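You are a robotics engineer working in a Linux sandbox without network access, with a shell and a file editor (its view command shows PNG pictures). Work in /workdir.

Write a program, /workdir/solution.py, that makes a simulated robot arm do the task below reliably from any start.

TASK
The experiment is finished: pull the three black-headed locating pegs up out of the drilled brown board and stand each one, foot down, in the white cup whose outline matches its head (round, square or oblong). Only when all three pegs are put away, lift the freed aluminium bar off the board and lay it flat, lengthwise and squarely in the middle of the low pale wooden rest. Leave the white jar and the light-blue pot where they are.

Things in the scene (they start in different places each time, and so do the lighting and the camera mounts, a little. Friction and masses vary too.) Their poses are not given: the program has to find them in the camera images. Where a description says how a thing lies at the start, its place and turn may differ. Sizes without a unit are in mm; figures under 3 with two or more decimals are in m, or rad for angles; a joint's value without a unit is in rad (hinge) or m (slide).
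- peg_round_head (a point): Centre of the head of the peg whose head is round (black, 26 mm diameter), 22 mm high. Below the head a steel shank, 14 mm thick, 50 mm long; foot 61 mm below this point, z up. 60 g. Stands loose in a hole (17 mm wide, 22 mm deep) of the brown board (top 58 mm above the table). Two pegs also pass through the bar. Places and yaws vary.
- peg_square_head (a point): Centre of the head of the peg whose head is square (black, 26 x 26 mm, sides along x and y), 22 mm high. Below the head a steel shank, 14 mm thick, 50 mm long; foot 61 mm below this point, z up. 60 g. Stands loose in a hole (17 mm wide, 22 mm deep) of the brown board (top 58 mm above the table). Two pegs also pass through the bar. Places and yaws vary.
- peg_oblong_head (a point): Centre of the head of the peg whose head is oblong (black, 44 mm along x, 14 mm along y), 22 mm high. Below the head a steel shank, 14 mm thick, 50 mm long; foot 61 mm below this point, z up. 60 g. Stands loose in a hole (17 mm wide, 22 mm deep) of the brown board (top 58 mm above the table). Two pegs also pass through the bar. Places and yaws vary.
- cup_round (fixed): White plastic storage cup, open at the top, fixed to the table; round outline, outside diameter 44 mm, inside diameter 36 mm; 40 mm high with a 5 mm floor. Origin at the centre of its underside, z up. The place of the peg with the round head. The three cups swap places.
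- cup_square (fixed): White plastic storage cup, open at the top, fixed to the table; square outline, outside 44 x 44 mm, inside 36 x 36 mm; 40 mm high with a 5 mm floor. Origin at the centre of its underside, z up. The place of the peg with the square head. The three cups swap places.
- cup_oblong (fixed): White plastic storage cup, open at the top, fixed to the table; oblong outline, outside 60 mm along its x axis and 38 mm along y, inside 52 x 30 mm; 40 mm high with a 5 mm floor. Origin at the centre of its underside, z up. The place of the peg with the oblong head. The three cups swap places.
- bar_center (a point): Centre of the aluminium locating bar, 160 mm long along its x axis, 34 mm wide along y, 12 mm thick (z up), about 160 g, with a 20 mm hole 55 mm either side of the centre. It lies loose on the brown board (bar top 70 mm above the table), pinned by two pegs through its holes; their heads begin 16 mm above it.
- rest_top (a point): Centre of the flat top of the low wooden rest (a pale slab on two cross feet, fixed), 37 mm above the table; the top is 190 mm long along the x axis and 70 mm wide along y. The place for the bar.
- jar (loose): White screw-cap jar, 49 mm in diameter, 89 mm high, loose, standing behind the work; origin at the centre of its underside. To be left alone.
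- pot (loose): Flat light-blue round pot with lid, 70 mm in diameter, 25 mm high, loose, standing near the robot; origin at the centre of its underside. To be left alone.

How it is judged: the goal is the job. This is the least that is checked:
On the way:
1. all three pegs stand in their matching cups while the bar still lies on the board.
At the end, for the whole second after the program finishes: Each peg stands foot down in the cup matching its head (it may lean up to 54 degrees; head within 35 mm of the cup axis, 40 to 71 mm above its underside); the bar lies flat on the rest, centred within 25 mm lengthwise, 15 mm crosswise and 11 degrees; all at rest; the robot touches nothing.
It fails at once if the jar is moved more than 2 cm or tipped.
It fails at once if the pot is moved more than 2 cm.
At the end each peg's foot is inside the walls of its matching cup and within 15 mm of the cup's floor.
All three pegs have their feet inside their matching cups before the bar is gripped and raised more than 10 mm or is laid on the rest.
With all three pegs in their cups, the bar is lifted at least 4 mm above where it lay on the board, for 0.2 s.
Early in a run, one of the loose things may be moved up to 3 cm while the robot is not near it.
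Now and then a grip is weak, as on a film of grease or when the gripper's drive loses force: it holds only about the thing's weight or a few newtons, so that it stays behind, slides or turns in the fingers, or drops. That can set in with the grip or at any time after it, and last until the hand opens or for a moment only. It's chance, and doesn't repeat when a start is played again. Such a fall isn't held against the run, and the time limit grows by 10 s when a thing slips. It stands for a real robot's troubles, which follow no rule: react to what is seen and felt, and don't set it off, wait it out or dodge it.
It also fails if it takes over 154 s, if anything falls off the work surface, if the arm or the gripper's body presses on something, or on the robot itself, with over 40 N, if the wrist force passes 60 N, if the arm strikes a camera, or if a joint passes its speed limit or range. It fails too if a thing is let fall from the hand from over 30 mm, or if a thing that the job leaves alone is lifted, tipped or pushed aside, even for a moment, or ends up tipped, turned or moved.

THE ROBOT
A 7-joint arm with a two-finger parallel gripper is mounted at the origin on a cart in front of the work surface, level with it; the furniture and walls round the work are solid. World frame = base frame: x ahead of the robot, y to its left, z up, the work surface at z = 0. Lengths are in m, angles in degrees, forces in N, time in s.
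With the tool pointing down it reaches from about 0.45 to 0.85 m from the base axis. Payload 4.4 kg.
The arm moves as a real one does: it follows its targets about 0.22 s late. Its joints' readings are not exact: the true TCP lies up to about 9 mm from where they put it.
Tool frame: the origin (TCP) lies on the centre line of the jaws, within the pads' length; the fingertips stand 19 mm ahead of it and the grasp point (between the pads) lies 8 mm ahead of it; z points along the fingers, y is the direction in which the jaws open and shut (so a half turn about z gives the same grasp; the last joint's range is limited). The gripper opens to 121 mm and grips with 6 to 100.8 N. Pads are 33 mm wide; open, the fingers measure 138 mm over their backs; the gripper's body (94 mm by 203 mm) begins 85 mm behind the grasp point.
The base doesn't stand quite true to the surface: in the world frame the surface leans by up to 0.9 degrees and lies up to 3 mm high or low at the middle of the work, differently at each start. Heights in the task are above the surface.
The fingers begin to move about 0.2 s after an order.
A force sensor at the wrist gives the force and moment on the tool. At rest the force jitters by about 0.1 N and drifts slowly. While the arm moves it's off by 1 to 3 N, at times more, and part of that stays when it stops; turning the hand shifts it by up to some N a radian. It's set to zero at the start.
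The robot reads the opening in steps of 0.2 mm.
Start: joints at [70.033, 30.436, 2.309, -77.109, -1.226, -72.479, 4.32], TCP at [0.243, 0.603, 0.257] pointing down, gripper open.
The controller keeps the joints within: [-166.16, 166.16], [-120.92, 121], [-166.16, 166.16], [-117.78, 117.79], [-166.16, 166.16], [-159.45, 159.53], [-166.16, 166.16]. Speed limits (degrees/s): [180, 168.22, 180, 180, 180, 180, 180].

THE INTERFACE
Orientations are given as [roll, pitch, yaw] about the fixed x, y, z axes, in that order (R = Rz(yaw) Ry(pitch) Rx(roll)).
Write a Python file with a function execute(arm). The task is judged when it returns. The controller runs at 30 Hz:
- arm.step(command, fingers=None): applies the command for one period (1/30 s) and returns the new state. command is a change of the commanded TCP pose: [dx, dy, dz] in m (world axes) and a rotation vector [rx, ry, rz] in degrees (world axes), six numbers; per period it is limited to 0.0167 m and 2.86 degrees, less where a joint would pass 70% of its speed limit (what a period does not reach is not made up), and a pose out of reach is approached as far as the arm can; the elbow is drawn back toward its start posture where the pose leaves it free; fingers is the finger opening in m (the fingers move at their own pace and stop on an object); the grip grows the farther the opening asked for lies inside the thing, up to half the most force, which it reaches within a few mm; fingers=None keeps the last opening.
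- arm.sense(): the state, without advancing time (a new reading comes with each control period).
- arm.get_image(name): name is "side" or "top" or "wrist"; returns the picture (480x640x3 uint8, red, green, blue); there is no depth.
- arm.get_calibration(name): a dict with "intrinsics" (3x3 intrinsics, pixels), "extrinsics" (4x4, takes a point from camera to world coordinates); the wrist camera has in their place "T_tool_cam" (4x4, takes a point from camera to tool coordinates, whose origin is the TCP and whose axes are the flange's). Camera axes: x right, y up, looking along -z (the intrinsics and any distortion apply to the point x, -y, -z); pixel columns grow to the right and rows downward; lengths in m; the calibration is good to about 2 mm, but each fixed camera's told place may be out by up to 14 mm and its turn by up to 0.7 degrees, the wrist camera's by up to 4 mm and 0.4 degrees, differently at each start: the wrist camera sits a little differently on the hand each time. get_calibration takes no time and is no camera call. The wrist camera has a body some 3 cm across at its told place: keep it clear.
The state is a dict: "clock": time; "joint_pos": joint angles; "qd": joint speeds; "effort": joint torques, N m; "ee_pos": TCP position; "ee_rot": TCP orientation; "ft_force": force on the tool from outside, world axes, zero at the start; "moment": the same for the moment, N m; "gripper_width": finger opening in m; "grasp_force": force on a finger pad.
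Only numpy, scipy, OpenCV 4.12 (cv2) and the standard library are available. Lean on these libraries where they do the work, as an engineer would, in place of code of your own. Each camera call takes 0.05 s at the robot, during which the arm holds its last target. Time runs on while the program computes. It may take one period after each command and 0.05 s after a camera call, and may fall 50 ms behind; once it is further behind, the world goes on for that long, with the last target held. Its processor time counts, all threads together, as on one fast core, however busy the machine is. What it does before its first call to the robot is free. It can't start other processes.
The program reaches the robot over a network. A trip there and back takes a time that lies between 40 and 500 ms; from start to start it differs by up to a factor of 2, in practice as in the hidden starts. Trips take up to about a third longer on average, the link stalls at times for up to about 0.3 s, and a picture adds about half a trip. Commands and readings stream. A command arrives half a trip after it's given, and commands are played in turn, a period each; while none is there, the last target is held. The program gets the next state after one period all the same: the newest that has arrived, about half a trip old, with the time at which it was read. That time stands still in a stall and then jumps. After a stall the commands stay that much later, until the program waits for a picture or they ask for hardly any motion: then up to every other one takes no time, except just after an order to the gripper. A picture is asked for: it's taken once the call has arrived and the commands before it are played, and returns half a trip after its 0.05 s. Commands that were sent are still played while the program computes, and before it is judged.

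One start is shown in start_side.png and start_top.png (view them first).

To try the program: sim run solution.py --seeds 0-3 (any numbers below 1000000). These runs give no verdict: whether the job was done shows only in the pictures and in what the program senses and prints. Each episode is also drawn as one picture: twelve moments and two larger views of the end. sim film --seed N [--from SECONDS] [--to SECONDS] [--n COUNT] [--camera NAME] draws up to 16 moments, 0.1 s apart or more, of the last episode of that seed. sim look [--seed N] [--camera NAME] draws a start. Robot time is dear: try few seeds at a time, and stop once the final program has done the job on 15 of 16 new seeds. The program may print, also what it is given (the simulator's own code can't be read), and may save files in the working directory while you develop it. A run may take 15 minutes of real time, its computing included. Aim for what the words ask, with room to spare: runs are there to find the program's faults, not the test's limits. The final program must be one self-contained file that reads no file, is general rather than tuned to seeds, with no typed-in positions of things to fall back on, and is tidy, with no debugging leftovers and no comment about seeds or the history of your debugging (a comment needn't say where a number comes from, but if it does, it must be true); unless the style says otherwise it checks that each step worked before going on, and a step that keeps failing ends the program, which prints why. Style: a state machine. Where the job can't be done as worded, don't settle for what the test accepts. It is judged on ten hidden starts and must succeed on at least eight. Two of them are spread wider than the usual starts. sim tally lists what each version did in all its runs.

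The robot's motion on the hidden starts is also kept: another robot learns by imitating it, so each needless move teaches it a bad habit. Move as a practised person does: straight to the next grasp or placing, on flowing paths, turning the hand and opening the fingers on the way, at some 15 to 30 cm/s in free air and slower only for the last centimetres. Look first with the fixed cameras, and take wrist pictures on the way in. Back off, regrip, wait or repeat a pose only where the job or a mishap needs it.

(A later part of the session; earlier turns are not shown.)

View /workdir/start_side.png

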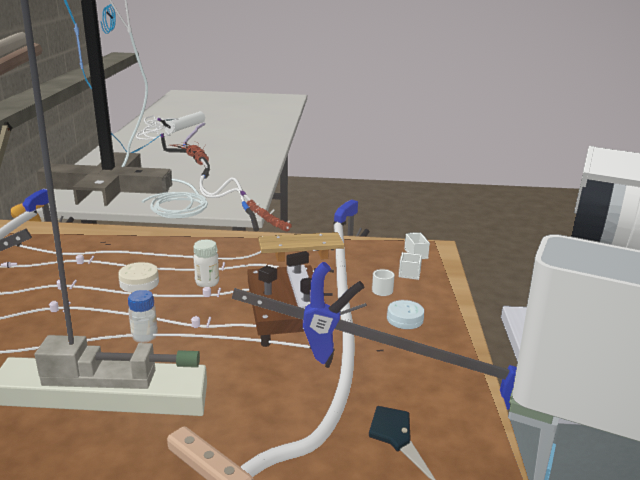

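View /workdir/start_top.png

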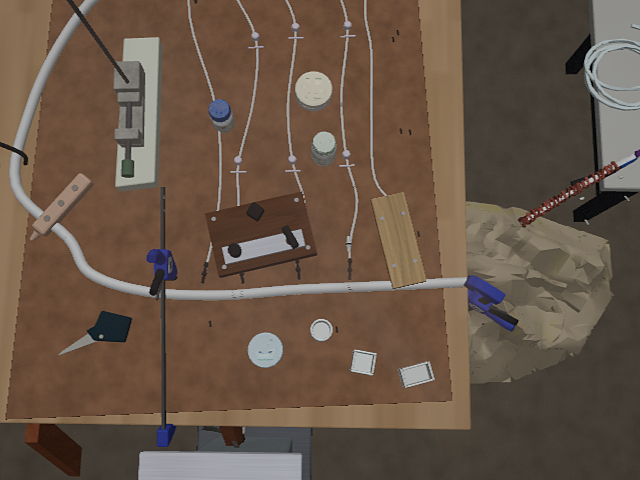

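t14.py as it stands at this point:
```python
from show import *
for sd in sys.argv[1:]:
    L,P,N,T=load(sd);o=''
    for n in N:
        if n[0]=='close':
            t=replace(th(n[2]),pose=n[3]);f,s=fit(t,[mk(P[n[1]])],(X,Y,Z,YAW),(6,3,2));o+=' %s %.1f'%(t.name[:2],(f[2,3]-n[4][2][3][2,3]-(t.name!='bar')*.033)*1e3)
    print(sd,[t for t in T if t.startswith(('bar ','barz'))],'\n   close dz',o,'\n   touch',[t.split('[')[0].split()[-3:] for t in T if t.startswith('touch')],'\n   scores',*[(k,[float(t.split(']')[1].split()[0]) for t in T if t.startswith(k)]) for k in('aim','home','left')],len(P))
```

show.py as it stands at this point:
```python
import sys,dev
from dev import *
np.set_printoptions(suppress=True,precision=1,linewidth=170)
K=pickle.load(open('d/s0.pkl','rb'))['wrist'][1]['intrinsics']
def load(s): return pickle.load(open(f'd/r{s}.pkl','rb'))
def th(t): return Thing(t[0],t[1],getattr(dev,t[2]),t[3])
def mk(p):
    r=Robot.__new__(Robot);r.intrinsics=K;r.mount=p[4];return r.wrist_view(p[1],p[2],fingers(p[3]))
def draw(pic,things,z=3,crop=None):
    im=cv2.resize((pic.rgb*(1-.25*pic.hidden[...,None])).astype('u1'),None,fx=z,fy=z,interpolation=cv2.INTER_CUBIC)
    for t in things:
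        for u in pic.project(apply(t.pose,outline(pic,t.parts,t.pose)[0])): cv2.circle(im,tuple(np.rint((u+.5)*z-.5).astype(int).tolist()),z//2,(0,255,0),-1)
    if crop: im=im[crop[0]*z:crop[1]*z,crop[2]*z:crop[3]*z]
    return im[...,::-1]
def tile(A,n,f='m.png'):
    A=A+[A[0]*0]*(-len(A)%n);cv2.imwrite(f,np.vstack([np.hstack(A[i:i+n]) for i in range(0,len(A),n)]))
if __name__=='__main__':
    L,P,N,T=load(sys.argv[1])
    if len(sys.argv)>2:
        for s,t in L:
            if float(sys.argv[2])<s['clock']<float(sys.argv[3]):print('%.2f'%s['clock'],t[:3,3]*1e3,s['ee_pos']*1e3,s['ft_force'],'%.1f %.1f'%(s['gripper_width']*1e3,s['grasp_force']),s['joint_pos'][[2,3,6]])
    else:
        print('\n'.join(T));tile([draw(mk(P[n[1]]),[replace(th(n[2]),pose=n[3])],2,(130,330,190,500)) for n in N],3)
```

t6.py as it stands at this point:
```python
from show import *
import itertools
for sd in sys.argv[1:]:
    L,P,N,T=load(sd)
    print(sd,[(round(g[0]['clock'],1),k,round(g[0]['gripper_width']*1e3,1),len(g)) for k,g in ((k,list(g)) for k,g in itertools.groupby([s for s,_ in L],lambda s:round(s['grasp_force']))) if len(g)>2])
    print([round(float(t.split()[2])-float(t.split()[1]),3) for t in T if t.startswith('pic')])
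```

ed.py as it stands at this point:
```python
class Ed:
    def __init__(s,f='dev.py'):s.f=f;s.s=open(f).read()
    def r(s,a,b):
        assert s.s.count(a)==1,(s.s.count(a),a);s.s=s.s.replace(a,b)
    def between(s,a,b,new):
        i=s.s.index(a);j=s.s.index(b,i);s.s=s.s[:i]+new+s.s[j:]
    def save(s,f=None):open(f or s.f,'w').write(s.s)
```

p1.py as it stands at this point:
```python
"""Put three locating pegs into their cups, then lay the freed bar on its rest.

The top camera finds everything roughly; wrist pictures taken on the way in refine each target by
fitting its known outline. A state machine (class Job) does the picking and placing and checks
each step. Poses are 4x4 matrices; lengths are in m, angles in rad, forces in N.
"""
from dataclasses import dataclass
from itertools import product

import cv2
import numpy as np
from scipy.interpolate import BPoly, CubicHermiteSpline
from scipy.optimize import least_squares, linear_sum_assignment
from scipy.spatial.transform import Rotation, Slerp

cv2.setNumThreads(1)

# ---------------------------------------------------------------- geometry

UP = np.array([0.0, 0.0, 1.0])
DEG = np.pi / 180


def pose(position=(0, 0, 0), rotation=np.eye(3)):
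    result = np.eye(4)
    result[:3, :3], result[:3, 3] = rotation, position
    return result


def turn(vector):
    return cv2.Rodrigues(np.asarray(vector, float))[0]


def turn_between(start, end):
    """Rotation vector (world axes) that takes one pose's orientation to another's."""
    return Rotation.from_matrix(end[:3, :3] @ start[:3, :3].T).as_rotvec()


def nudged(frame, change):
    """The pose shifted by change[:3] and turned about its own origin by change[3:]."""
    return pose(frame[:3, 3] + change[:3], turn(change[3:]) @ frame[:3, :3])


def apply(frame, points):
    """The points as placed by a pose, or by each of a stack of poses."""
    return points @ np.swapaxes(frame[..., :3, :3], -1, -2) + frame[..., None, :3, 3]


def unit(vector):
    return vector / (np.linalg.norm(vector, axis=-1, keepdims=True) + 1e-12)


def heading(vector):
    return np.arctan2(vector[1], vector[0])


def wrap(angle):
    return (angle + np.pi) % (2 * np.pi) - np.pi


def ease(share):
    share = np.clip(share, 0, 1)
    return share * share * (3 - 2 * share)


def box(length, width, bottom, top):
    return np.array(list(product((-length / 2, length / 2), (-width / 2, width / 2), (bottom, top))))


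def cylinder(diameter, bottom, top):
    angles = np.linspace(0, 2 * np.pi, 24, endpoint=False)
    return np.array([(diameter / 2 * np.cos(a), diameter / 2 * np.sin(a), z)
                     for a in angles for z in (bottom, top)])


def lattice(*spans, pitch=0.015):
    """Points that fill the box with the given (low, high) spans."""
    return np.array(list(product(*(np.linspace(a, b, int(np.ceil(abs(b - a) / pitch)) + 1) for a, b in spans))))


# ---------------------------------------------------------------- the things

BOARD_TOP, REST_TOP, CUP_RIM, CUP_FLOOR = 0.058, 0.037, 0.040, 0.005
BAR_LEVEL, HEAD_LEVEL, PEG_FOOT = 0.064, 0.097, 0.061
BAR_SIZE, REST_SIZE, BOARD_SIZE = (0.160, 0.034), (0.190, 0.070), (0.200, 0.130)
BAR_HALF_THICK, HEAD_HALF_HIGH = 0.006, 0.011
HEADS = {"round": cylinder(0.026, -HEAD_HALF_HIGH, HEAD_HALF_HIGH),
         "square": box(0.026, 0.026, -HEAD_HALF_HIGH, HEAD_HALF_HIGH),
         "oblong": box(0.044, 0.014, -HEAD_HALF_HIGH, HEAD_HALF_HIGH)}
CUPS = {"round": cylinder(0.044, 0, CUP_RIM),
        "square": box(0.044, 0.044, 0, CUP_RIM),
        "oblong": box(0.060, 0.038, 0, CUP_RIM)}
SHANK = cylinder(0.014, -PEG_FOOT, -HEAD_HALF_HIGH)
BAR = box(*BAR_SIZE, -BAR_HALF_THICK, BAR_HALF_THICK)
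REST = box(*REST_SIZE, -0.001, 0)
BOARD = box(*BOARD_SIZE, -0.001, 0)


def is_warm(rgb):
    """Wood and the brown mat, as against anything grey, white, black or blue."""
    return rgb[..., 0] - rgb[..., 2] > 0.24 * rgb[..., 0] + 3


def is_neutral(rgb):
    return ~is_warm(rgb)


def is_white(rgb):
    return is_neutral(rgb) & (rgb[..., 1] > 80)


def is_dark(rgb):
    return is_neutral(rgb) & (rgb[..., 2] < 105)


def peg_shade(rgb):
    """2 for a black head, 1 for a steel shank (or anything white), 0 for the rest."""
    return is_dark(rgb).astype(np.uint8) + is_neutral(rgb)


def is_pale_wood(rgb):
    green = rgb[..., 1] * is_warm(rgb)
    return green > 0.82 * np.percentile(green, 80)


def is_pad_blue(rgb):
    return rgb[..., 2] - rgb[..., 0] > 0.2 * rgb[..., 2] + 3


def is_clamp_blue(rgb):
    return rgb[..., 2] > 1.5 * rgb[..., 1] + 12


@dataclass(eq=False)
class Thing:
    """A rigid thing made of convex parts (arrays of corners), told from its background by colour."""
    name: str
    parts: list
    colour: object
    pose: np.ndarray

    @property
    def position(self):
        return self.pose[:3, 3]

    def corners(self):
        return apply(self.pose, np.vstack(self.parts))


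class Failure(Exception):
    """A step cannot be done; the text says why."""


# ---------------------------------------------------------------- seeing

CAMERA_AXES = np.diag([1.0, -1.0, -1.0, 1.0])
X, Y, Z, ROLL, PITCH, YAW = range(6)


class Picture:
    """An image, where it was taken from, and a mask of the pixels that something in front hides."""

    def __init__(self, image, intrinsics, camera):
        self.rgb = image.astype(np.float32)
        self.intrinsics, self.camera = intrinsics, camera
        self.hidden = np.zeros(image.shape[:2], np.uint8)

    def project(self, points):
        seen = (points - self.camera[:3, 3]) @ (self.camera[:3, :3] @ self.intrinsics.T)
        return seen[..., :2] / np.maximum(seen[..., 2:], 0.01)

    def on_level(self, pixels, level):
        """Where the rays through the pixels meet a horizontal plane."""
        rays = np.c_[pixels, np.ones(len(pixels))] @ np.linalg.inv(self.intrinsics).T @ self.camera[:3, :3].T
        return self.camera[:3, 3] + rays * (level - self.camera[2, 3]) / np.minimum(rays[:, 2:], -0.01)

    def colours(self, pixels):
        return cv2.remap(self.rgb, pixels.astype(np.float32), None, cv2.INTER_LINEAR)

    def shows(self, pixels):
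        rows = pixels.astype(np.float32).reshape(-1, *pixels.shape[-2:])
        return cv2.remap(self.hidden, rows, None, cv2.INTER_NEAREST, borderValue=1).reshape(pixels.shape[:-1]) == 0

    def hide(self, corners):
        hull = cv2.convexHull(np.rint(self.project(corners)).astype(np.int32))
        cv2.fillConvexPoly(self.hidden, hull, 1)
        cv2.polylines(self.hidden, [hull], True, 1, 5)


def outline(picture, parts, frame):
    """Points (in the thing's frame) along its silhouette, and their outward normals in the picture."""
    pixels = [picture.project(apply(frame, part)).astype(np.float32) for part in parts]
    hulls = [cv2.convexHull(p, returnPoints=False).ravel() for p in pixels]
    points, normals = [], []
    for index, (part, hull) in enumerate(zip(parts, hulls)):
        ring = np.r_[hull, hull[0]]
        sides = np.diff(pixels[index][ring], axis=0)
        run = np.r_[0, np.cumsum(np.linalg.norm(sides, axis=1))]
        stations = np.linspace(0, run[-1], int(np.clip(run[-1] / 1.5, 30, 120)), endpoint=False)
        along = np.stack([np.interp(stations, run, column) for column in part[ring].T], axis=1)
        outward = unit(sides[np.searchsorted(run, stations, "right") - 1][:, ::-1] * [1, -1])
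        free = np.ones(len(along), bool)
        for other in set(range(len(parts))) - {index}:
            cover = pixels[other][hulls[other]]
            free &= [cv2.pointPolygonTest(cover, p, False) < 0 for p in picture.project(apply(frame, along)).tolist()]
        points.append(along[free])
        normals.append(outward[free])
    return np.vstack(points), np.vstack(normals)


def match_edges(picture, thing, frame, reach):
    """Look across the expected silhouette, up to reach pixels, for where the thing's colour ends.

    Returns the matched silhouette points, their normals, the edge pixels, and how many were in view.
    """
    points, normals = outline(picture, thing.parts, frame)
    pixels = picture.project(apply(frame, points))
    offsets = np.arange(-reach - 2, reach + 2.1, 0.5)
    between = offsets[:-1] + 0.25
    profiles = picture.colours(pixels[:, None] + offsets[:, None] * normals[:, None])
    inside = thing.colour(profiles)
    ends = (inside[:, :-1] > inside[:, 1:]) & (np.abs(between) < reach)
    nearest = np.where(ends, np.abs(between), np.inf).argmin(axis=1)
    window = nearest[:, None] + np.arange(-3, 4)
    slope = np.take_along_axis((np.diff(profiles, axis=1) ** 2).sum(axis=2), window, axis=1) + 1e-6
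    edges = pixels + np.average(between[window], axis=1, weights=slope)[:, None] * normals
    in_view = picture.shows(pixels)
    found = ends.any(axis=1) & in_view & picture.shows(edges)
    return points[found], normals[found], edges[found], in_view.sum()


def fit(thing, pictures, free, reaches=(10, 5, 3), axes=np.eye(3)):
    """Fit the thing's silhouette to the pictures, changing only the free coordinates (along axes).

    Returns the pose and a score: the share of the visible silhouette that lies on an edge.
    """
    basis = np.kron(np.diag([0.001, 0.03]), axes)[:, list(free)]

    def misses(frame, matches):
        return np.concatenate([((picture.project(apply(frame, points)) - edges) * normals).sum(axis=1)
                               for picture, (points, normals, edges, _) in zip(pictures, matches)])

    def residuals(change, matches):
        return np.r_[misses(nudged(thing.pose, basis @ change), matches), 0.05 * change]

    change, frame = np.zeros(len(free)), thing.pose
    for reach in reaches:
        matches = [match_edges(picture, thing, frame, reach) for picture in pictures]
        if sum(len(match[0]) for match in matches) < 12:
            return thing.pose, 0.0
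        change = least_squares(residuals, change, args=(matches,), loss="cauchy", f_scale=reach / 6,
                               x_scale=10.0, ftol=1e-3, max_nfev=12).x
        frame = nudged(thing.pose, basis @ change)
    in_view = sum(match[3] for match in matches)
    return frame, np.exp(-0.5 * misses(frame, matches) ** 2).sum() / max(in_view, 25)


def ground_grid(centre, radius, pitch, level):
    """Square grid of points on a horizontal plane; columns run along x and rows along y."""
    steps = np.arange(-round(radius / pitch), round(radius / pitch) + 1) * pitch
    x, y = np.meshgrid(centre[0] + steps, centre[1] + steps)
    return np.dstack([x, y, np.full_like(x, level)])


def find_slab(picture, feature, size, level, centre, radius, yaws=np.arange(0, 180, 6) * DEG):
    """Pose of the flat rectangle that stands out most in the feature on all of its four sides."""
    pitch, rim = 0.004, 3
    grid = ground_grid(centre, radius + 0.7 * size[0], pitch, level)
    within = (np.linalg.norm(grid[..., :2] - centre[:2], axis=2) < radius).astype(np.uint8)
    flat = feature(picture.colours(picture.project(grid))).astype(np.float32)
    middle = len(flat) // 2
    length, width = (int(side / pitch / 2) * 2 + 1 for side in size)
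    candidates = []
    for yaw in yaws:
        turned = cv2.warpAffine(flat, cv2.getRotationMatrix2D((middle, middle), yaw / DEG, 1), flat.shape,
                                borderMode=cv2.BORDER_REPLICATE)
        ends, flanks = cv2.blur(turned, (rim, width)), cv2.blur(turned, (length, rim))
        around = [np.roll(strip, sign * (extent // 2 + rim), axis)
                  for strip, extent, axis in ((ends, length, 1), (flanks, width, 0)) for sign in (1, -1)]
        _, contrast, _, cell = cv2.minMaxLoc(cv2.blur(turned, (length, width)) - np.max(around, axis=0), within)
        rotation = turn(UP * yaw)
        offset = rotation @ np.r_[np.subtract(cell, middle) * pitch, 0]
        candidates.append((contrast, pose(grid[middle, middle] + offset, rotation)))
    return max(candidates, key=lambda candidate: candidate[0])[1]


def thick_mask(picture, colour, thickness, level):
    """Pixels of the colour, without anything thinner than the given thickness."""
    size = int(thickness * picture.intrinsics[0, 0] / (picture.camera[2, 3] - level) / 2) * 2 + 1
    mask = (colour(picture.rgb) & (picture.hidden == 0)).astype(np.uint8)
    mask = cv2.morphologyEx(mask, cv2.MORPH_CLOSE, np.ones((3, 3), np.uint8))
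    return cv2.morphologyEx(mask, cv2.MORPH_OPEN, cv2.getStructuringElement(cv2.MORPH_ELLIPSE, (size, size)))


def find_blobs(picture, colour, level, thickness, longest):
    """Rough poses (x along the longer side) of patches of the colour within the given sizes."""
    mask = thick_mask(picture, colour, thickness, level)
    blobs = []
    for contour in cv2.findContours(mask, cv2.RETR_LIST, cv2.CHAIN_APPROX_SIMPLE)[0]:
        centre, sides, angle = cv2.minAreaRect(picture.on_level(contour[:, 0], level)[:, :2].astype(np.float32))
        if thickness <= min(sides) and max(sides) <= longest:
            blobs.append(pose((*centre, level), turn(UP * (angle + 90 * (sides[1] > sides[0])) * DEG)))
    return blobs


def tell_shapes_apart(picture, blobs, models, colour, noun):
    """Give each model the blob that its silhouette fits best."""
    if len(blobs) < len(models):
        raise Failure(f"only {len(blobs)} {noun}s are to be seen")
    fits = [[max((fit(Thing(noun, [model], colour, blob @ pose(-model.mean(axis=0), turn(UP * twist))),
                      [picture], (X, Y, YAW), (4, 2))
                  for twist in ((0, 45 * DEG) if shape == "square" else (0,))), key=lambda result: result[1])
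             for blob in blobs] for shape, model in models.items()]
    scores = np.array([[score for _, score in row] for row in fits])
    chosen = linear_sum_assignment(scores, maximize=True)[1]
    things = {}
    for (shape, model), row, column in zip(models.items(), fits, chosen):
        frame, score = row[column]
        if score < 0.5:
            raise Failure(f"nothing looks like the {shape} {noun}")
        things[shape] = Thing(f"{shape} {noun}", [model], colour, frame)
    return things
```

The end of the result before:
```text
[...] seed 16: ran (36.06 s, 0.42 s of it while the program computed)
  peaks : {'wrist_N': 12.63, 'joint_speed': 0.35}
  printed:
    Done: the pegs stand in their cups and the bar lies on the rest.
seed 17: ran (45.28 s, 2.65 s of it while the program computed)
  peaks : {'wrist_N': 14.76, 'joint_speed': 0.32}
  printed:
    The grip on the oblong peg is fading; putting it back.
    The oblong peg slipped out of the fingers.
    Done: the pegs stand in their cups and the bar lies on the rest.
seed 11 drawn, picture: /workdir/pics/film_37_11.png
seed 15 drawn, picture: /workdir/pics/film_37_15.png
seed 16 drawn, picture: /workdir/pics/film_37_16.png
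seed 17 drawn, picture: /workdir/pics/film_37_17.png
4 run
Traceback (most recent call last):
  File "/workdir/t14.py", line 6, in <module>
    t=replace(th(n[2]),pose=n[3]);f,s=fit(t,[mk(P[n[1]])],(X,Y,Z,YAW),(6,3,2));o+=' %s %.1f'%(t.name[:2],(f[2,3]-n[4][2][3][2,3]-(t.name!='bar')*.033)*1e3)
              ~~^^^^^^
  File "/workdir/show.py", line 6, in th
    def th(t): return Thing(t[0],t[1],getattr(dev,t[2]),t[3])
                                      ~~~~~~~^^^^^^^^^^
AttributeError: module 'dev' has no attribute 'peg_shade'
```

```bash
cd /workdir; python3 t14.py 12 13 14 11 15 16 17; python3 show.py 17 | grep -v -E "^(pic|sync)"|grep -B14 -A22 "= search"; python3 t6.py 17|head -1;  python3 show.py 15 | grep -v -E "^(pic|sync)"|grep -B8 -A8 "= search"
```

View /workdir/m.png

```text
12 ['bar [535.024 -57.218  60.609] [-2.125 -0.904 -3.391] 0.99 [0.666 0.756 0.821]', 'barz 7.405'] 
   close dz  sq -1.4 ro -2.0 ob -6.9 ba -0.6 
   touch [['False', '7.5', '-0.387'], ['True', '7.5', '2.325'], ['True', '5.05', '3.419'], ['True', '7.5', '7.409']] 
   scores ('aim', [0.874, 0.851, 0.891, 0.759]) ('home', [0.914, 0.902, 0.942, 0.981, 0.92]) ('left', [0.325, 0.866, 0.725, 0.899]) 18
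13 ['bar [572.644 -68.13   59.68 ] [-2.777 -1.349 -4.32 ] 0.989 [0.805 0.713 0.657]', 'barz 6.611'] 
   close dz  sq -4.2 sq -78.9 sq -74.3 ob -13.8 ro -1.5 ba 0.2 
   touch [['True', '7.5', '1.031'], ['True', '7.5', '4.31'], ['True', '6.373', '1.875'], ['True', '7.5', '7.511']] 
   scores ('aim', [0.875, 0.912, 0.796, 0.882, 0.788]) ('home', [0.912, 0.985, 0.984, 0.948]) ('left', [0.493, 0.771, 0.693, 0.894]) 24
14 ['bar [ 570.239 -108.323   54.853] [-2.478 -2.001 -9.147] 0.972 [0.782 0.792 0.787]', 'barz 9.301'] 
   close dz  ro 2.5 ro 0.4 sq 2.1 ob 0.5 ba 2.4 ba 7.5 
   touch [['False', '7.5', '-0.144'], ['False', '7.5', '-0.13'], ['False', '7.5', '-0.167'], ['False', '7.5', '-0.171']] 
   scores ('aim', [0.922, 0.889, 0.954, 0.622, 0.563]) ('home', [0.969, 0.948, 0.973, 0.838]) ('left', [0.804, 0.65, 0.669, 0.74]) 24
11 ['bar [527.215 -87.482  58.552] [-2.155  0.225 -5.448] 0.971 [0.803 0.637 0.69 ]', 'barz 2.963'] 
   close dz  sq -6.8 ob -7.8 ob -16.0 ro -6.2 ro -2.3 ba -1.0 
   touch [['True', '7.5', '-0.028'], ['False', '4.', '-0.037'], ['False', '4.', '-0.012'], ['True', '7.5', '6.482']] 
   scores ('aim', [0.687, 0.804, 0.912, 0.947]) ('home', [0.881, 0.954, 0.852, 0.93]) ('left', [0.643, 0.62, 0.744, 0.931]) 22
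15 ['bar [562.827 -66.534  60.768] [-1.245 -1.39  -3.232] 0.961 [0.525 0.829 0.646]', 'barz 4.377'] 
   close dz  ob -3.9 ro -6.3 sq -5.1 ba -1.5 
   touch [['True', '7.5', '4.867'], ['False', '6.745', '-0.057'], ['True', '6.745', '1.94'], ['True', '7.5', '6.06']] 
   scores ('aim', [0.762, 0.834, 0.781, 0.894]) ('home', [0.968, 0.626, 0.918, 0.528, 0.946]) ('left', [0.829, 0.302, 0.868, 0.951]) 22
16 ['bar [554.643 -97.937  63.305] [-2.042  0.244 -0.695] 0.965 [0.895 0.824 0.773]', 'barz 2.387'] 
   close dz  ob -6.5 ro -4.9 sq -6.3 ba 0.6 
   touch [['True', '7.5', '4.209'], ['False', '6.306', '-0.092'], ['True', '6.306', '3.889'], ['True', '7.5', '5.135']] 
   scores ('aim', [0.834, 0.899, 0.788, 0.971]) ('home', [0.948, 0.953, 0.956, 0.963]) ('left', [0.78, 0.83, 0.717, 0.961]) 17
17 ['bar [ 569.41  -116.684   64.868] [-1.037 -0.266  0.868] 0.96 [0.869 0.808 0.91 ]', 'barz 1.551'] 
   close dz  ro -8.1 ob -11.0 ob -17.9 ob -4.1 sq -7.3 ba -1.5 
   touch [['True', '7.5', '8.258'], ['True', '7.5', '4.393'], ['True', '9.006', '7.886'], ['True', '7.5', '7.89']] 
   scores ('aim', [0.906, 0.86, 0.867, 0.723, 0.983]) ('home', [0.943, 0.914, 0.956, 0.862]) ('left', [0.747, 0.87, 0.659, 0.94]) 24
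plan oblong peg 0.375 0.014 -94.311 -88.527 0. 0. 0. 0.
aim [-1.182 -0.528  0.     0.     0.    33.59 ] 0.86 [ 0.578 -0.062  0.098]
== grip 12.725
close [0.633 0.186] 0.806
grip True 13.832 50.4 [-0.209 -0.235  3.467]
inhand [-0.253 -0.568  5.51 ]
== carry 13.292
== regrip 13.592
regrip [-0.398 -0.062  0.     0.     0.    25.955] 0.818
== grip 14.125
close [ 0.33  -0.285] 0.814
grip True 13.832 50.351 [ 0.307 -0.601 -0.381]
inhand [ 0.179 -0.56   5.209]
== carry 14.575
== search 15.45
still there 0.
look1 [ 0.576 -0.063  0.095] [ 0.033 -0.011  0.999] 0.928 6
look2 [ 0.576 -0.063  0.095] [ 0.028 -0.01   1.   ] 0.774
== reach 21.142
plan oblong peg 0.178 0.014 -92.038 -88.527 1.722 0. 0. 0.
aim [ 0.389  2.206  0.     0.    -0.    -1.517] 0.867 [ 0.576 -0.063  0.095]
== grip 23.892
close [0.884 0.32 ] 0.802
grip True 13.832 50.017 [ 0.027 -0.771  0.43 ]
inhand [-0.377 -0.784  5.607]
== pull_out 24.45
== carry 24.45
load 0.581 0.533 [ 0.     0.    -0.396  0.     0.     0.   ]
home [  0.971   6.15  -10.652   0.      0.      5.62 ] 0.914 [ 0.304 -0.326 -0.01 ]
== set_down 27.617
touch oblong cup True 7.5 4.393 [1.391 0.32  6.909] 17.472
== release 29.158
left [  1.458  -1.36    0.     -0.      0.    -10.79 ] 0.87
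== choose 29.867
== reach 29.867
plan square peg 0.43 0.026 -124.985 -119.003 0. 2.294 0. 0.
aim [ 0.538 -0.827  0.     0.     0.    28.061] 0.723 [ 0.636 -0.123  0.098]
17 [(0.8, 0, 121.0, 144), (6.1, 50, 24.9, 74), (9.1, 25, 25.3, 24), (9.9, 0, 26.0, 86), (13.3, 50, 13.8, 6), (13.6, 4, 14.0, 7), (13.8, 0, 15.1, 14), (14.6, 50, 13.8, 19), (15.3, 5, 14.0, 3), (15.4, 0, 11.3, 173), (24.4, 50, 13.8, 94), (27.8, 20, 14.0, 40), (29.2, 17, 14.0, 3), (29.3, 16, 14.0, 8), (29.5, 0, 17.7, 93), (33.3, 50, 25.8, 73), (36.0, 16, 26.0, 28), (36.9, 15, 26.0, 7), (37.1, 0, 26.6, 64), (40.1, 50, 33.5, 59), (42.3, 22, 33.9, 25), (43.1, 0, 34.4, 20)]
inhand [ 1.194 -0.103  5.88 ]
== carry 14.717
load 0.425 0.426 [ 0.     0.    -0.306  0.     0.     0.   ]
home [ -0.244   1.399  15.43    0.      0.    -40.032] 0.626 [ 0.408 -0.291  0.012]
== set_down 17.342
touch round cup False 6.745 -0.057 [-0.596 -0.174 -0.121] 23.989
== release 19.842
left [  -1.318   -3.981    0.       0.       0.    -435.869] 0.302
== search 20.333
still there 0.465
look1 [ 0.407 -0.289  0.067] [ 0.133 -0.188  0.973] 0.878 6
look2 [ 0.407 -0.29   0.061] [ 0.003 -0.011  1.   ] 0.725
== choose 26.433
== reach 26.433
plan square peg 0.182 0.026 -101.779 -100.478 0. 0. 0. 0.
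RETAKE 0.25
aim [-0.9   -1.688  0.     0.     0.     6.664] 0.781 [ 0.58  -0.013  0.094]
```

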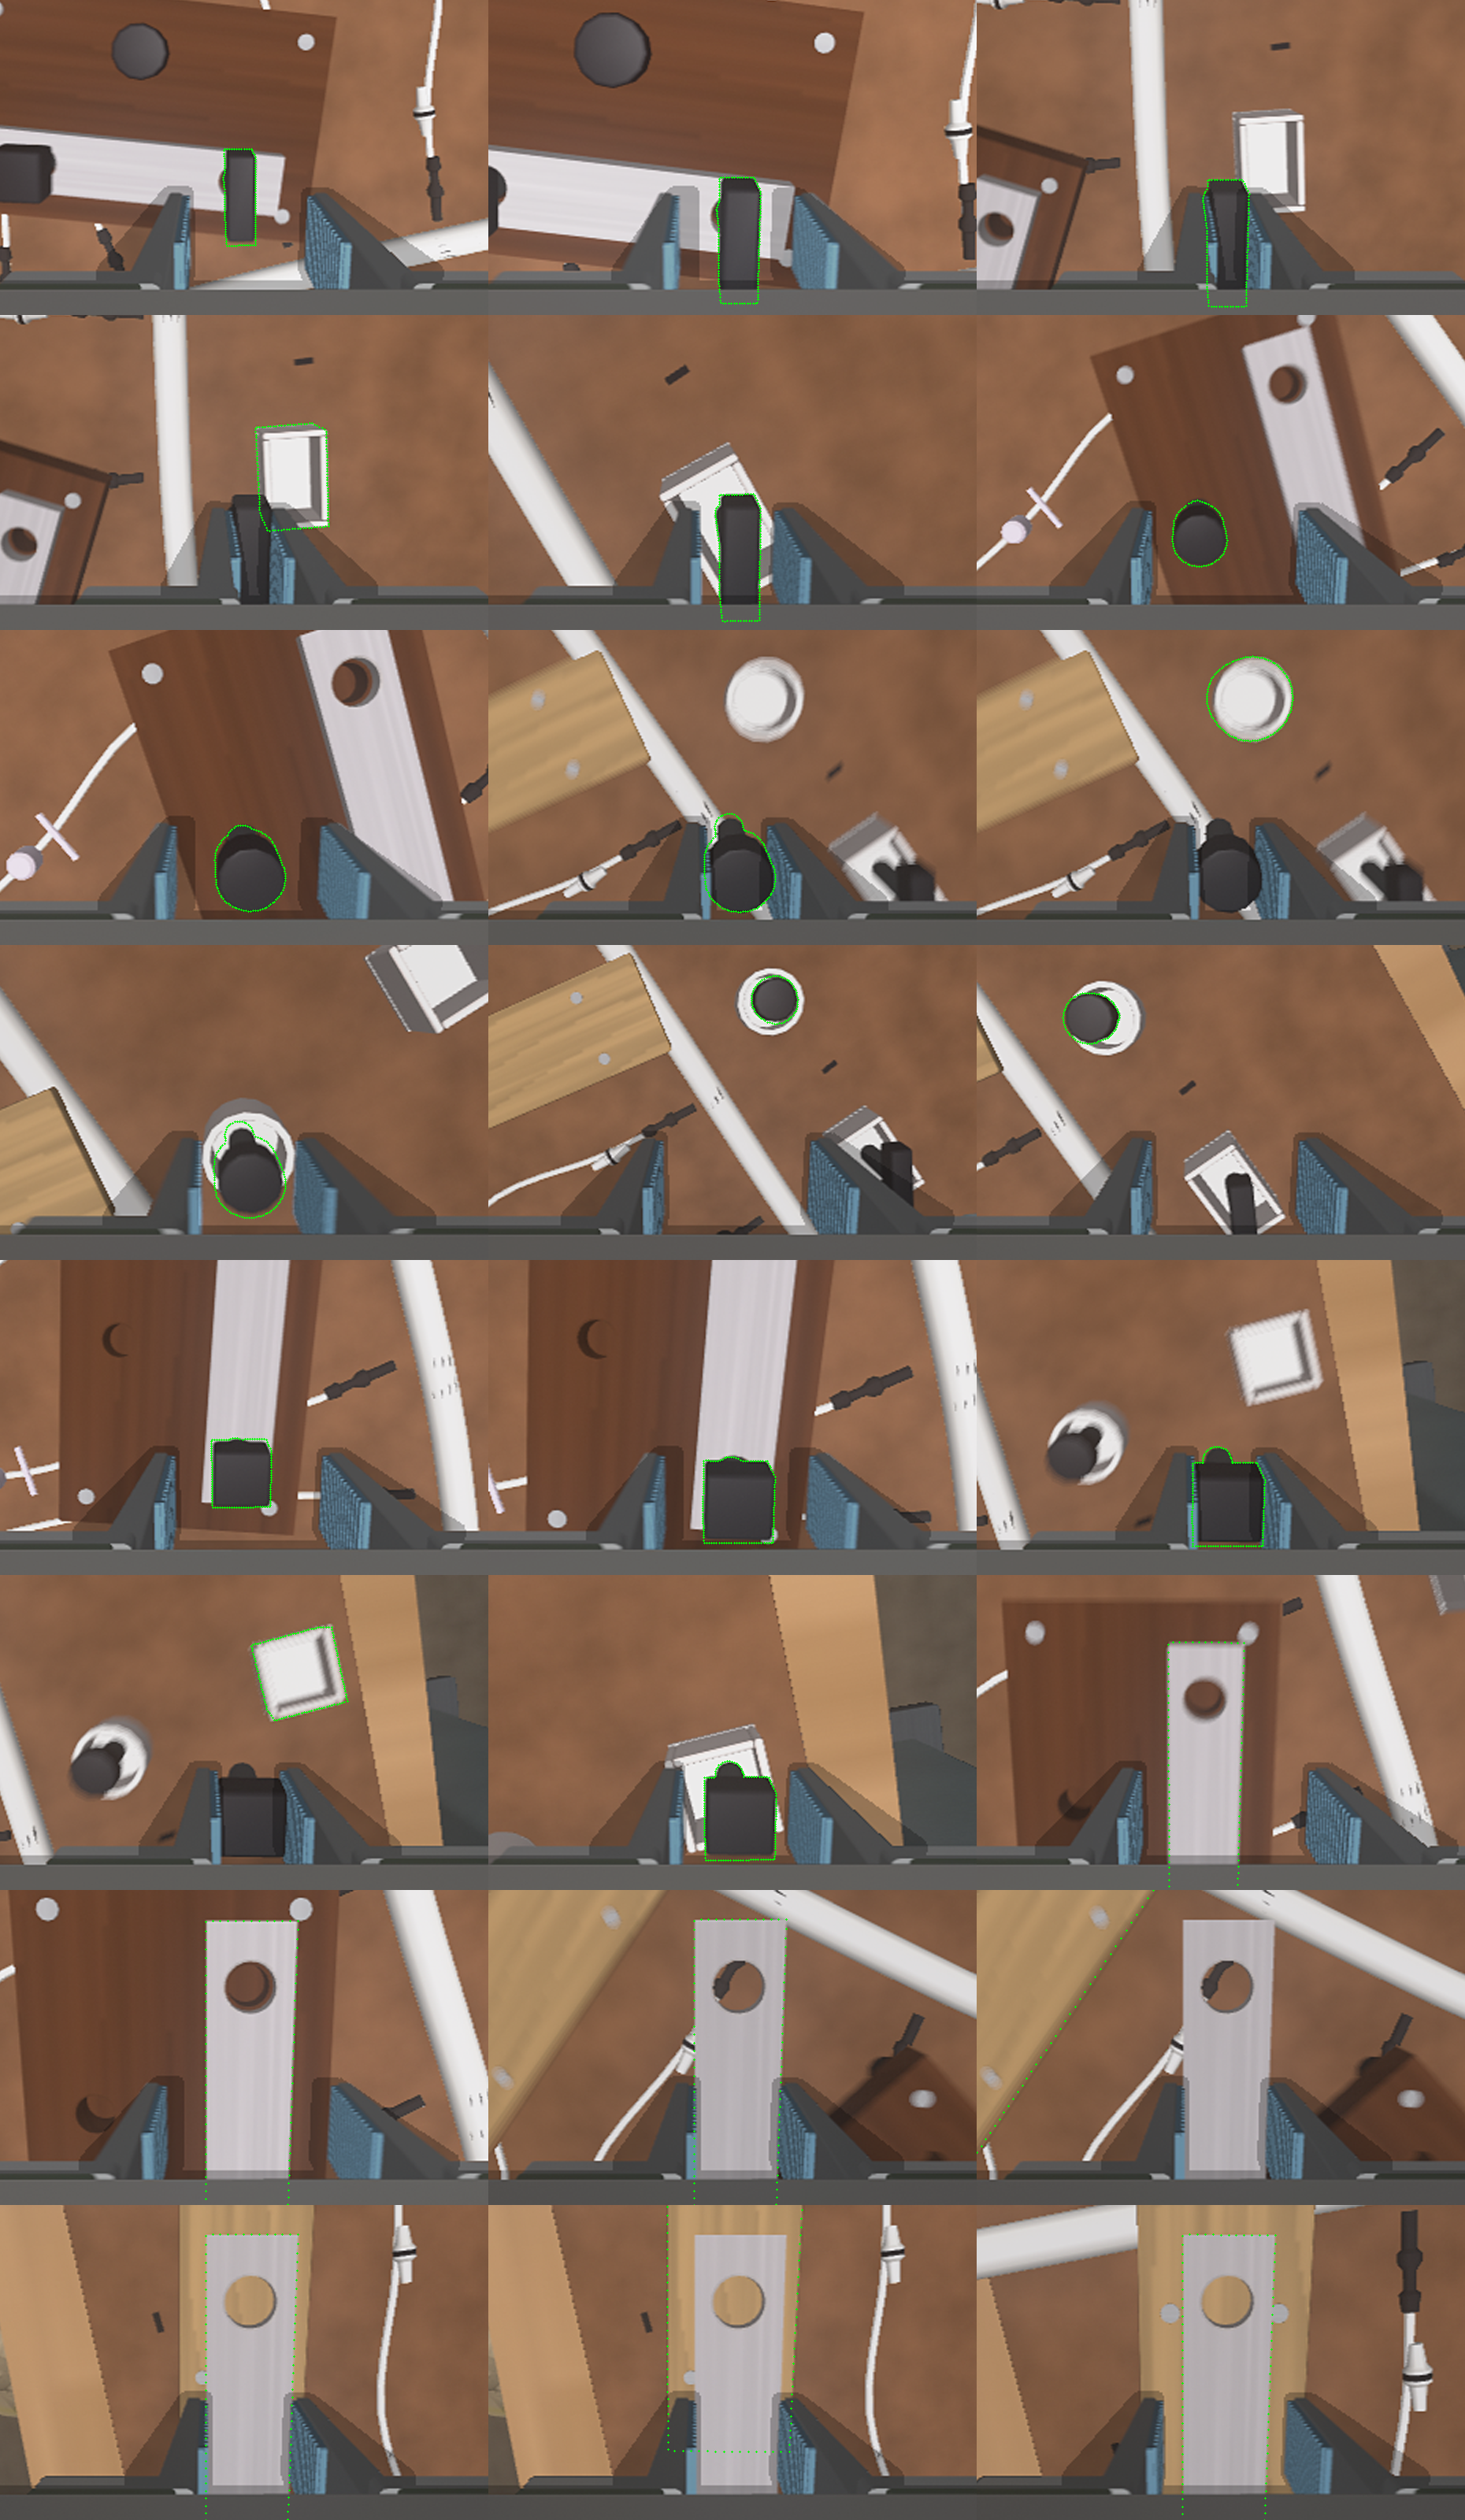

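```bash
cd /workdir; python3 - <<'E'
from ed import *
e=Ed()
e.between("    offsets = np.arange(-reach - 2","    in_view = picture.shows(pixels)",'''    offsets = np.arange(-reach - 5, reach + 5.1, 0.5)
    between = offsets[:-1] + 0.25
    profiles = picture.colours(pixels[:, None] + offsets[:, None] * normals[:, None])
    inside = thing.colour(profiles)
    ends = inside[:, :-1] & ~inside[:, 1:] & (np.abs(between) < reach)
    nearest = np.where(ends, np.abs(between), np.inf).argmin(axis=1)
    steps = np.diff(profiles, axis=1)
    if thing.colour is is_neutral:  # red minus blue ignores shading, so it can be followed across a blurred edge
        strength, window = np.maximum(steps[..., 0] - steps[..., 2] - 1, 0), nearest[:, None] + np.arange(-9, 8)
    else:
        strength, window = (steps ** 2).sum(axis=2), nearest[:, None] + np.arange(-3, 4)
    weights = np.take_along_axis(strength, window, axis=1) + 1e-6
    edges = pixels + np.average(between[window], axis=1, weights=weights)[:, None] * normals
''')
e.save()
E
cat > t15.py <<'E'
from show import *
dev.peg_shade=is_dark
for sd in sys.argv[1:]:
    L,P,N,T=load(sd);ths=[th(t) for t in N[0][4]];b=ths[2];pic=mk(P[0])
    for t in ths[6:]:pic.hide(apply(fit(replace(t,parts=t.parts[:1]),[pic],(X,Y))[0],t.parts[0]))
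    f,s=fit(b,[pic],(X,Y,Z,YAW),(6,3,2));z0=f[2,3]-.064;old=b.position[2]-.064
    o='%3s fly %5.1f (old %5.1f)'%(sd,z0*1e3,old*1e3)
    for n in N:
        if n[2][0]=='bar' and n[0] in('aim','close'):o+=' %s %5.1f'%(n[0],(fit(replace(th(n[2]),pose=n[3]),[mk(P[n[1]])],(X,Y,Z,YAW),(4,2))[0][2,3]-.064)*1e3)
    o+=' heads %5.1f'%np.mean([(fit(replace(th(n[2]),pose=n[3]),[mk(P[n[1]])],(X,Y,Z,YAW),(4,2))[0][2,3]-.097)*1e3 for n in N if n[0]=='close' and n[2][0][0] in'rs' and n[3][2,3]>.08])
    tt=iter([t for t in T if t.startswith('touch')])
    for i,n in enumerate(N[:-1]):
        if n[0]=='home' and N[i+1][0]=='left':
            t=next(tt);w=t.replace('[',' [ ').replace(']',' ] ').split();k=w.index('True') if 'True' in w else w.index('False');g=float(w[k+4] if w[k+1]=='[' else w[k+2])
            pic=mk(P[n[1]]);ld=N[i-1]
            for p in ld[2][1]:pic.hide(apply(ld[3],p))
            f,s=fit(replace(th(n[2]),pose=n[3]),[pic],(X,Y,Z,YAW),(6,4,2))
            o+=' | %s %5.1f s%.2f rel%s%5.1f'%(n[2][0][:2],(f[2,3]-.037*(n[2][0]=='rest'))*1e3,s,'=' if w[k]=='True' else '<',(n[3][2,3]-.037*(n[2][0]=='rest')-(n[4][2][3][2,3]-.064))*1e3+g)
    print(o)
E
echo truth 1:-3.2 3:-4.0 4:-0.1; python3 t15.py 1 3 4 2 7 11 12 13 14 15 16 17
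```

```text
truth 1:-3.2 3:-4.0 4:-0.1
  1 fly  -2.9 (old  -7.2) aim  -0.8 close  -1.0 heads  -7.2 | ob  -5.6 s0.96 rel=  3.3 | ro  -6.2 s0.97 rel=  3.0 | sq  -4.8 s0.97 rel=  3.4 | re  -9.3 s0.88 rel=  0.6
  3 fly  -1.9 (old  -5.1) aim  -2.0 close  -1.9 heads  -8.9 | ro -11.6 s0.97 rel= -3.2 | ob  -7.9 s0.93 rel= -3.0 | sq  -7.8 s0.97 rel= -3.9 | re  -9.1 s0.87 rel= -0.1
  4 fly   1.7 (old   0.1) aim   3.6 close   2.3 heads  -5.9 | sq  -1.8 s0.98 rel=  3.3 | ro  -2.2 s0.96 rel=  4.0 | ob  -1.8 s0.97 rel=  2.8 | re  -2.5 s0.95 rel=  1.2
  2 fly   1.1 (old  -1.1) aim   1.7 close  -0.9 heads  -9.0 | ob  -5.4 s0.98 rel=  0.8 | ro  -6.8 s0.95 rel= -2.6 | sq  -2.3 s0.98 rel= -3.3 | re  -9.3 s0.95 rel= -1.5
  7 fly   1.4 (old  -0.5) aim   3.2 close   2.3 heads  -6.3 | ro  -5.2 s0.91 rel= -1.2 | ob  -4.0 s0.98 rel= -5.8 | sq  -7.1 s0.95 rel= -5.7 | re  -7.8 s0.88 rel= -3.4
 11 fly   6.0 (old  -5.4) aim  -0.7 close  -4.0 heads -10.5 | sq  -7.1 s0.92 rel=  0.2 | ob   0.4 s0.97 rel<  4.8 | ro  -1.4 s0.94 rel<  3.7 | re  -8.5 s0.97 rel=  1.9
 12 fly   0.4 (old  -3.4) aim   6.0 close   2.3 heads  -5.2 | sq  -1.5 s0.89 rel< -4.5 | ro  -4.1 s0.99 rel= -0.5 | ob  -2.5 s0.98 rel=  1.1 | re  -3.9 s0.92 rel=  2.1
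 13 fly  -0.7 (old  -4.3) aim   3.3 close   0.7 heads  -7.0 | sq  -2.1 s0.94 rel= -0.3 | ob  -2.6 s0.97 rel=  2.7 | ro  -3.3 s0.98 rel=  1.6 | re  -7.4 s0.95 rel=  0.1
 14 fly  -2.3 (old  -9.1) aim   0.4 close  -0.4 aim   0.5 close  -1.1 heads  -7.4 | ro  -7.5 s0.98 rel<  1.1 | sq  -5.1 s0.98 rel<  3.8 | ob  -4.4 s0.98 rel<  2.3 | re  -7.0 s0.85 rel<  1.8
 15 fly   2.3 (old  -3.2) aim   2.6 close  -1.3 heads  -8.7 | ob  -6.5 s0.97 rel=  0.3 | ro   4.8 s0.67 rel< 15.4 | sq  -4.4 s0.94 rel= -3.2 | re  -9.2 s0.95 rel= -2.8
 16 fly  -0.0 (old  -0.7) aim   2.0 close   1.7 heads  -6.4 | ob  -4.1 s0.98 rel=  1.8 | ro  -6.1 s0.97 rel< -5.0 | sq  -5.1 s0.98 rel=  2.4 | re  -2.8 s0.96 rel=  1.5
 17 fly   3.7 (old   0.9) aim   3.8 close   1.5 heads  -6.8 | ro -14.2 s0.96 rel= -2.1 | ob -10.7 s0.97 rel= -6.3 | sq  -9.1 s0.97 rel= -0.4 | re  -7.4 s0.87 rel= -1.6
```

```bash
cd /workdir; cp dev.py dev_a.py; python3 - <<'E'
from ed import *
e=Ed()
e.r("        strength, window = np.maximum(steps[..., 0] - steps[..., 2] - 1, 0),","        steps=np.diff((profiles/255)**2.2*255,axis=1)\n        strength, window = np.maximum(steps[..., 0] - steps[..., 2] - 1, 0),")
e.save()
E
python3 t15.py 1 3 4 11 15 17; cp dev_a.py dev.py; python3 -c "
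from show import *
np.set_printoptions(linewidth=200)
L,P,N,T=load(15);print([t for t in T if t[:3] in('pic','bar')][:4],[t for t in load(11)[3] if t[:3] in('pic','bar')][:4]);n=[n for n in N if n[0]=='home'][1];pic=mk(P[n[1]]);u,v=pic.project(apply(n[3],np.array([[0,0,.04]])))[0].astype(int);print(P[n[1]][1][v-36:v-16,u].T,P[n[1]][1][v+16:v+36,u].T,P[n[1]][1][v,u-36:u-16].T,sep='\n')
tile([draw(pic,[replace(th(n[2]),pose=n[3])],7,(v-45,v+45,u-45,u+45)),draw(mk(P[0]),[th(N[0][4][2])],3,(20,230,290,500))],2)
for s in (11,15,16):
  L,P,N,T=load(s)
  for p in P[:12]:
    i=np.searchsorted([x['clock'] for x,_ in L],p[0]-.02)-1;st=L[i][0];v=kinematics(st['joint_pos']*DEG)[1]@st['qd']*DEG;print('%.2f/%d'%(np.linalg.norm(v[:2]),v[5]/DEG),end=' ')
  print()
"
```

View /workdir/m.png

```text
  1 fly -15.7 (old  -7.2) aim  -7.5 close  -6.2 heads  -7.2 | ob -21.2 s0.78 rel=  3.3 | ro -39.0 s0.48 rel=  3.0 | sq -25.9 s0.60 rel=  3.4 | re  -9.3 s0.88 rel=  0.6
  3 fly -11.8 (old  -5.1) aim  -7.9 close  -6.0 heads  -8.9 | ro -18.5 s0.93 rel= -3.2 | ob -19.8 s0.89 rel= -3.0 | sq -16.4 s0.97 rel= -3.9 | re  -9.1 s0.87 rel= -0.1
  4 fly  -9.4 (old   0.1) aim  -2.6 close  -1.9 heads  -5.9 | sq  -7.2 s0.95 rel=  3.3 | ro  -5.8 s0.96 rel=  4.0 | ob  -5.8 s0.96 rel=  2.8 | re  -2.5 s0.95 rel=  1.2
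 11 fly -12.4 (old  -5.4) aim  -9.5 close  -9.7 heads -10.5 | sq -12.8 s0.98 rel=  0.2 | ob  -9.6 s0.97 rel<  4.8 | ro -13.7 s0.88 rel<  3.7 | re  -8.5 s0.97 rel=  1.9
 15 fly  -6.3 (old  -3.2) aim  -6.5 close  -5.3 heads  -8.7 | ob -12.3 s0.98 rel=  0.3 | ro -16.5 s0.58 rel< 15.4 | sq -13.8 s0.92 rel= -3.2 | re  -9.2 s0.95 rel= -2.8
 17 fly  -5.5 (old   0.9) aim  -1.1 close  -1.9 heads  -6.8 | ro -15.3 s0.52 rel= -2.1 | ob -20.7 s0.50 rel= -6.3 | sq -15.4 s0.52 rel= -0.4 | re  -7.4 s0.87 rel= -1.6
['pic 3.442 3.592', 'pic 3.592 3.767', 'bar [562.827 -66.534  60.768] [-1.245 -1.39  -3.232] 0.961 [0.525 0.829 0.646]', 'pic 4.883 5.05'] ['pic 3.525 3.717', 'pic 4.058 4.217', 'bar [527.215 -87.482  58.552] [-2.155  0.225 -5.448] 0.971 [0.803 0.637 0.69 ]', 'pic 5.308 5.467']
[[127 126 125 125 123 123 122 121 121 119 162 168 195 204 191 198 199 203 211 194]
 [ 90  90  89  88  88  88  86  86  85  87 146 155 186 196 185 193 195 199 207 190]
 [ 66  67  66  66  66  66  65  65  64  69 140 149 183 192 183 192 194 197 206 189]]
[[223 217 191 209 193 195 195 192 197 196 175 167 130 126 126 127 127 128 128 129]
 [221 215 186 204 189 191 190 186 189 186 161 150  98  89  91  91  92  92  92  92]
 [220 215 185 203 188 191 188 184 185 182 155 143  80  68  70  71  70  71  71  71]]
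[[133 133 133 132 132 131 130 130 130 131 132 131 121 114 184 227 231 228 215 224]
 [ 96  96  95  94  94  94  94  95  94  94  95  95  97 105 179 225 229 226 213 222]
 [ 72  72  72  72  73  71  71  72  71  71  72  72  84 101 178 225 229 225 212 222]]
0.24/-17 0.24/-17 0.04/-17 0.00/0 0.22/-36 0.00/0 0.22/-29 0.00/0 0.00/0 0.00/0 0.23/-3 0.00/0 
0.24/-16 0.24/-16 0.04/17 0.00/0 0.12/-75 0.00/0 0.14/-5 0.00/0 0.23/2 0.00/0 0.00/0 0.02/0 
0.27/-21 0.04/12 0.00/0 0.16/-60 0.00/0 0.15/3 0.00/0 0.22/0 0.00/0 0.13/-7 0.00/0 0.22/-3
```

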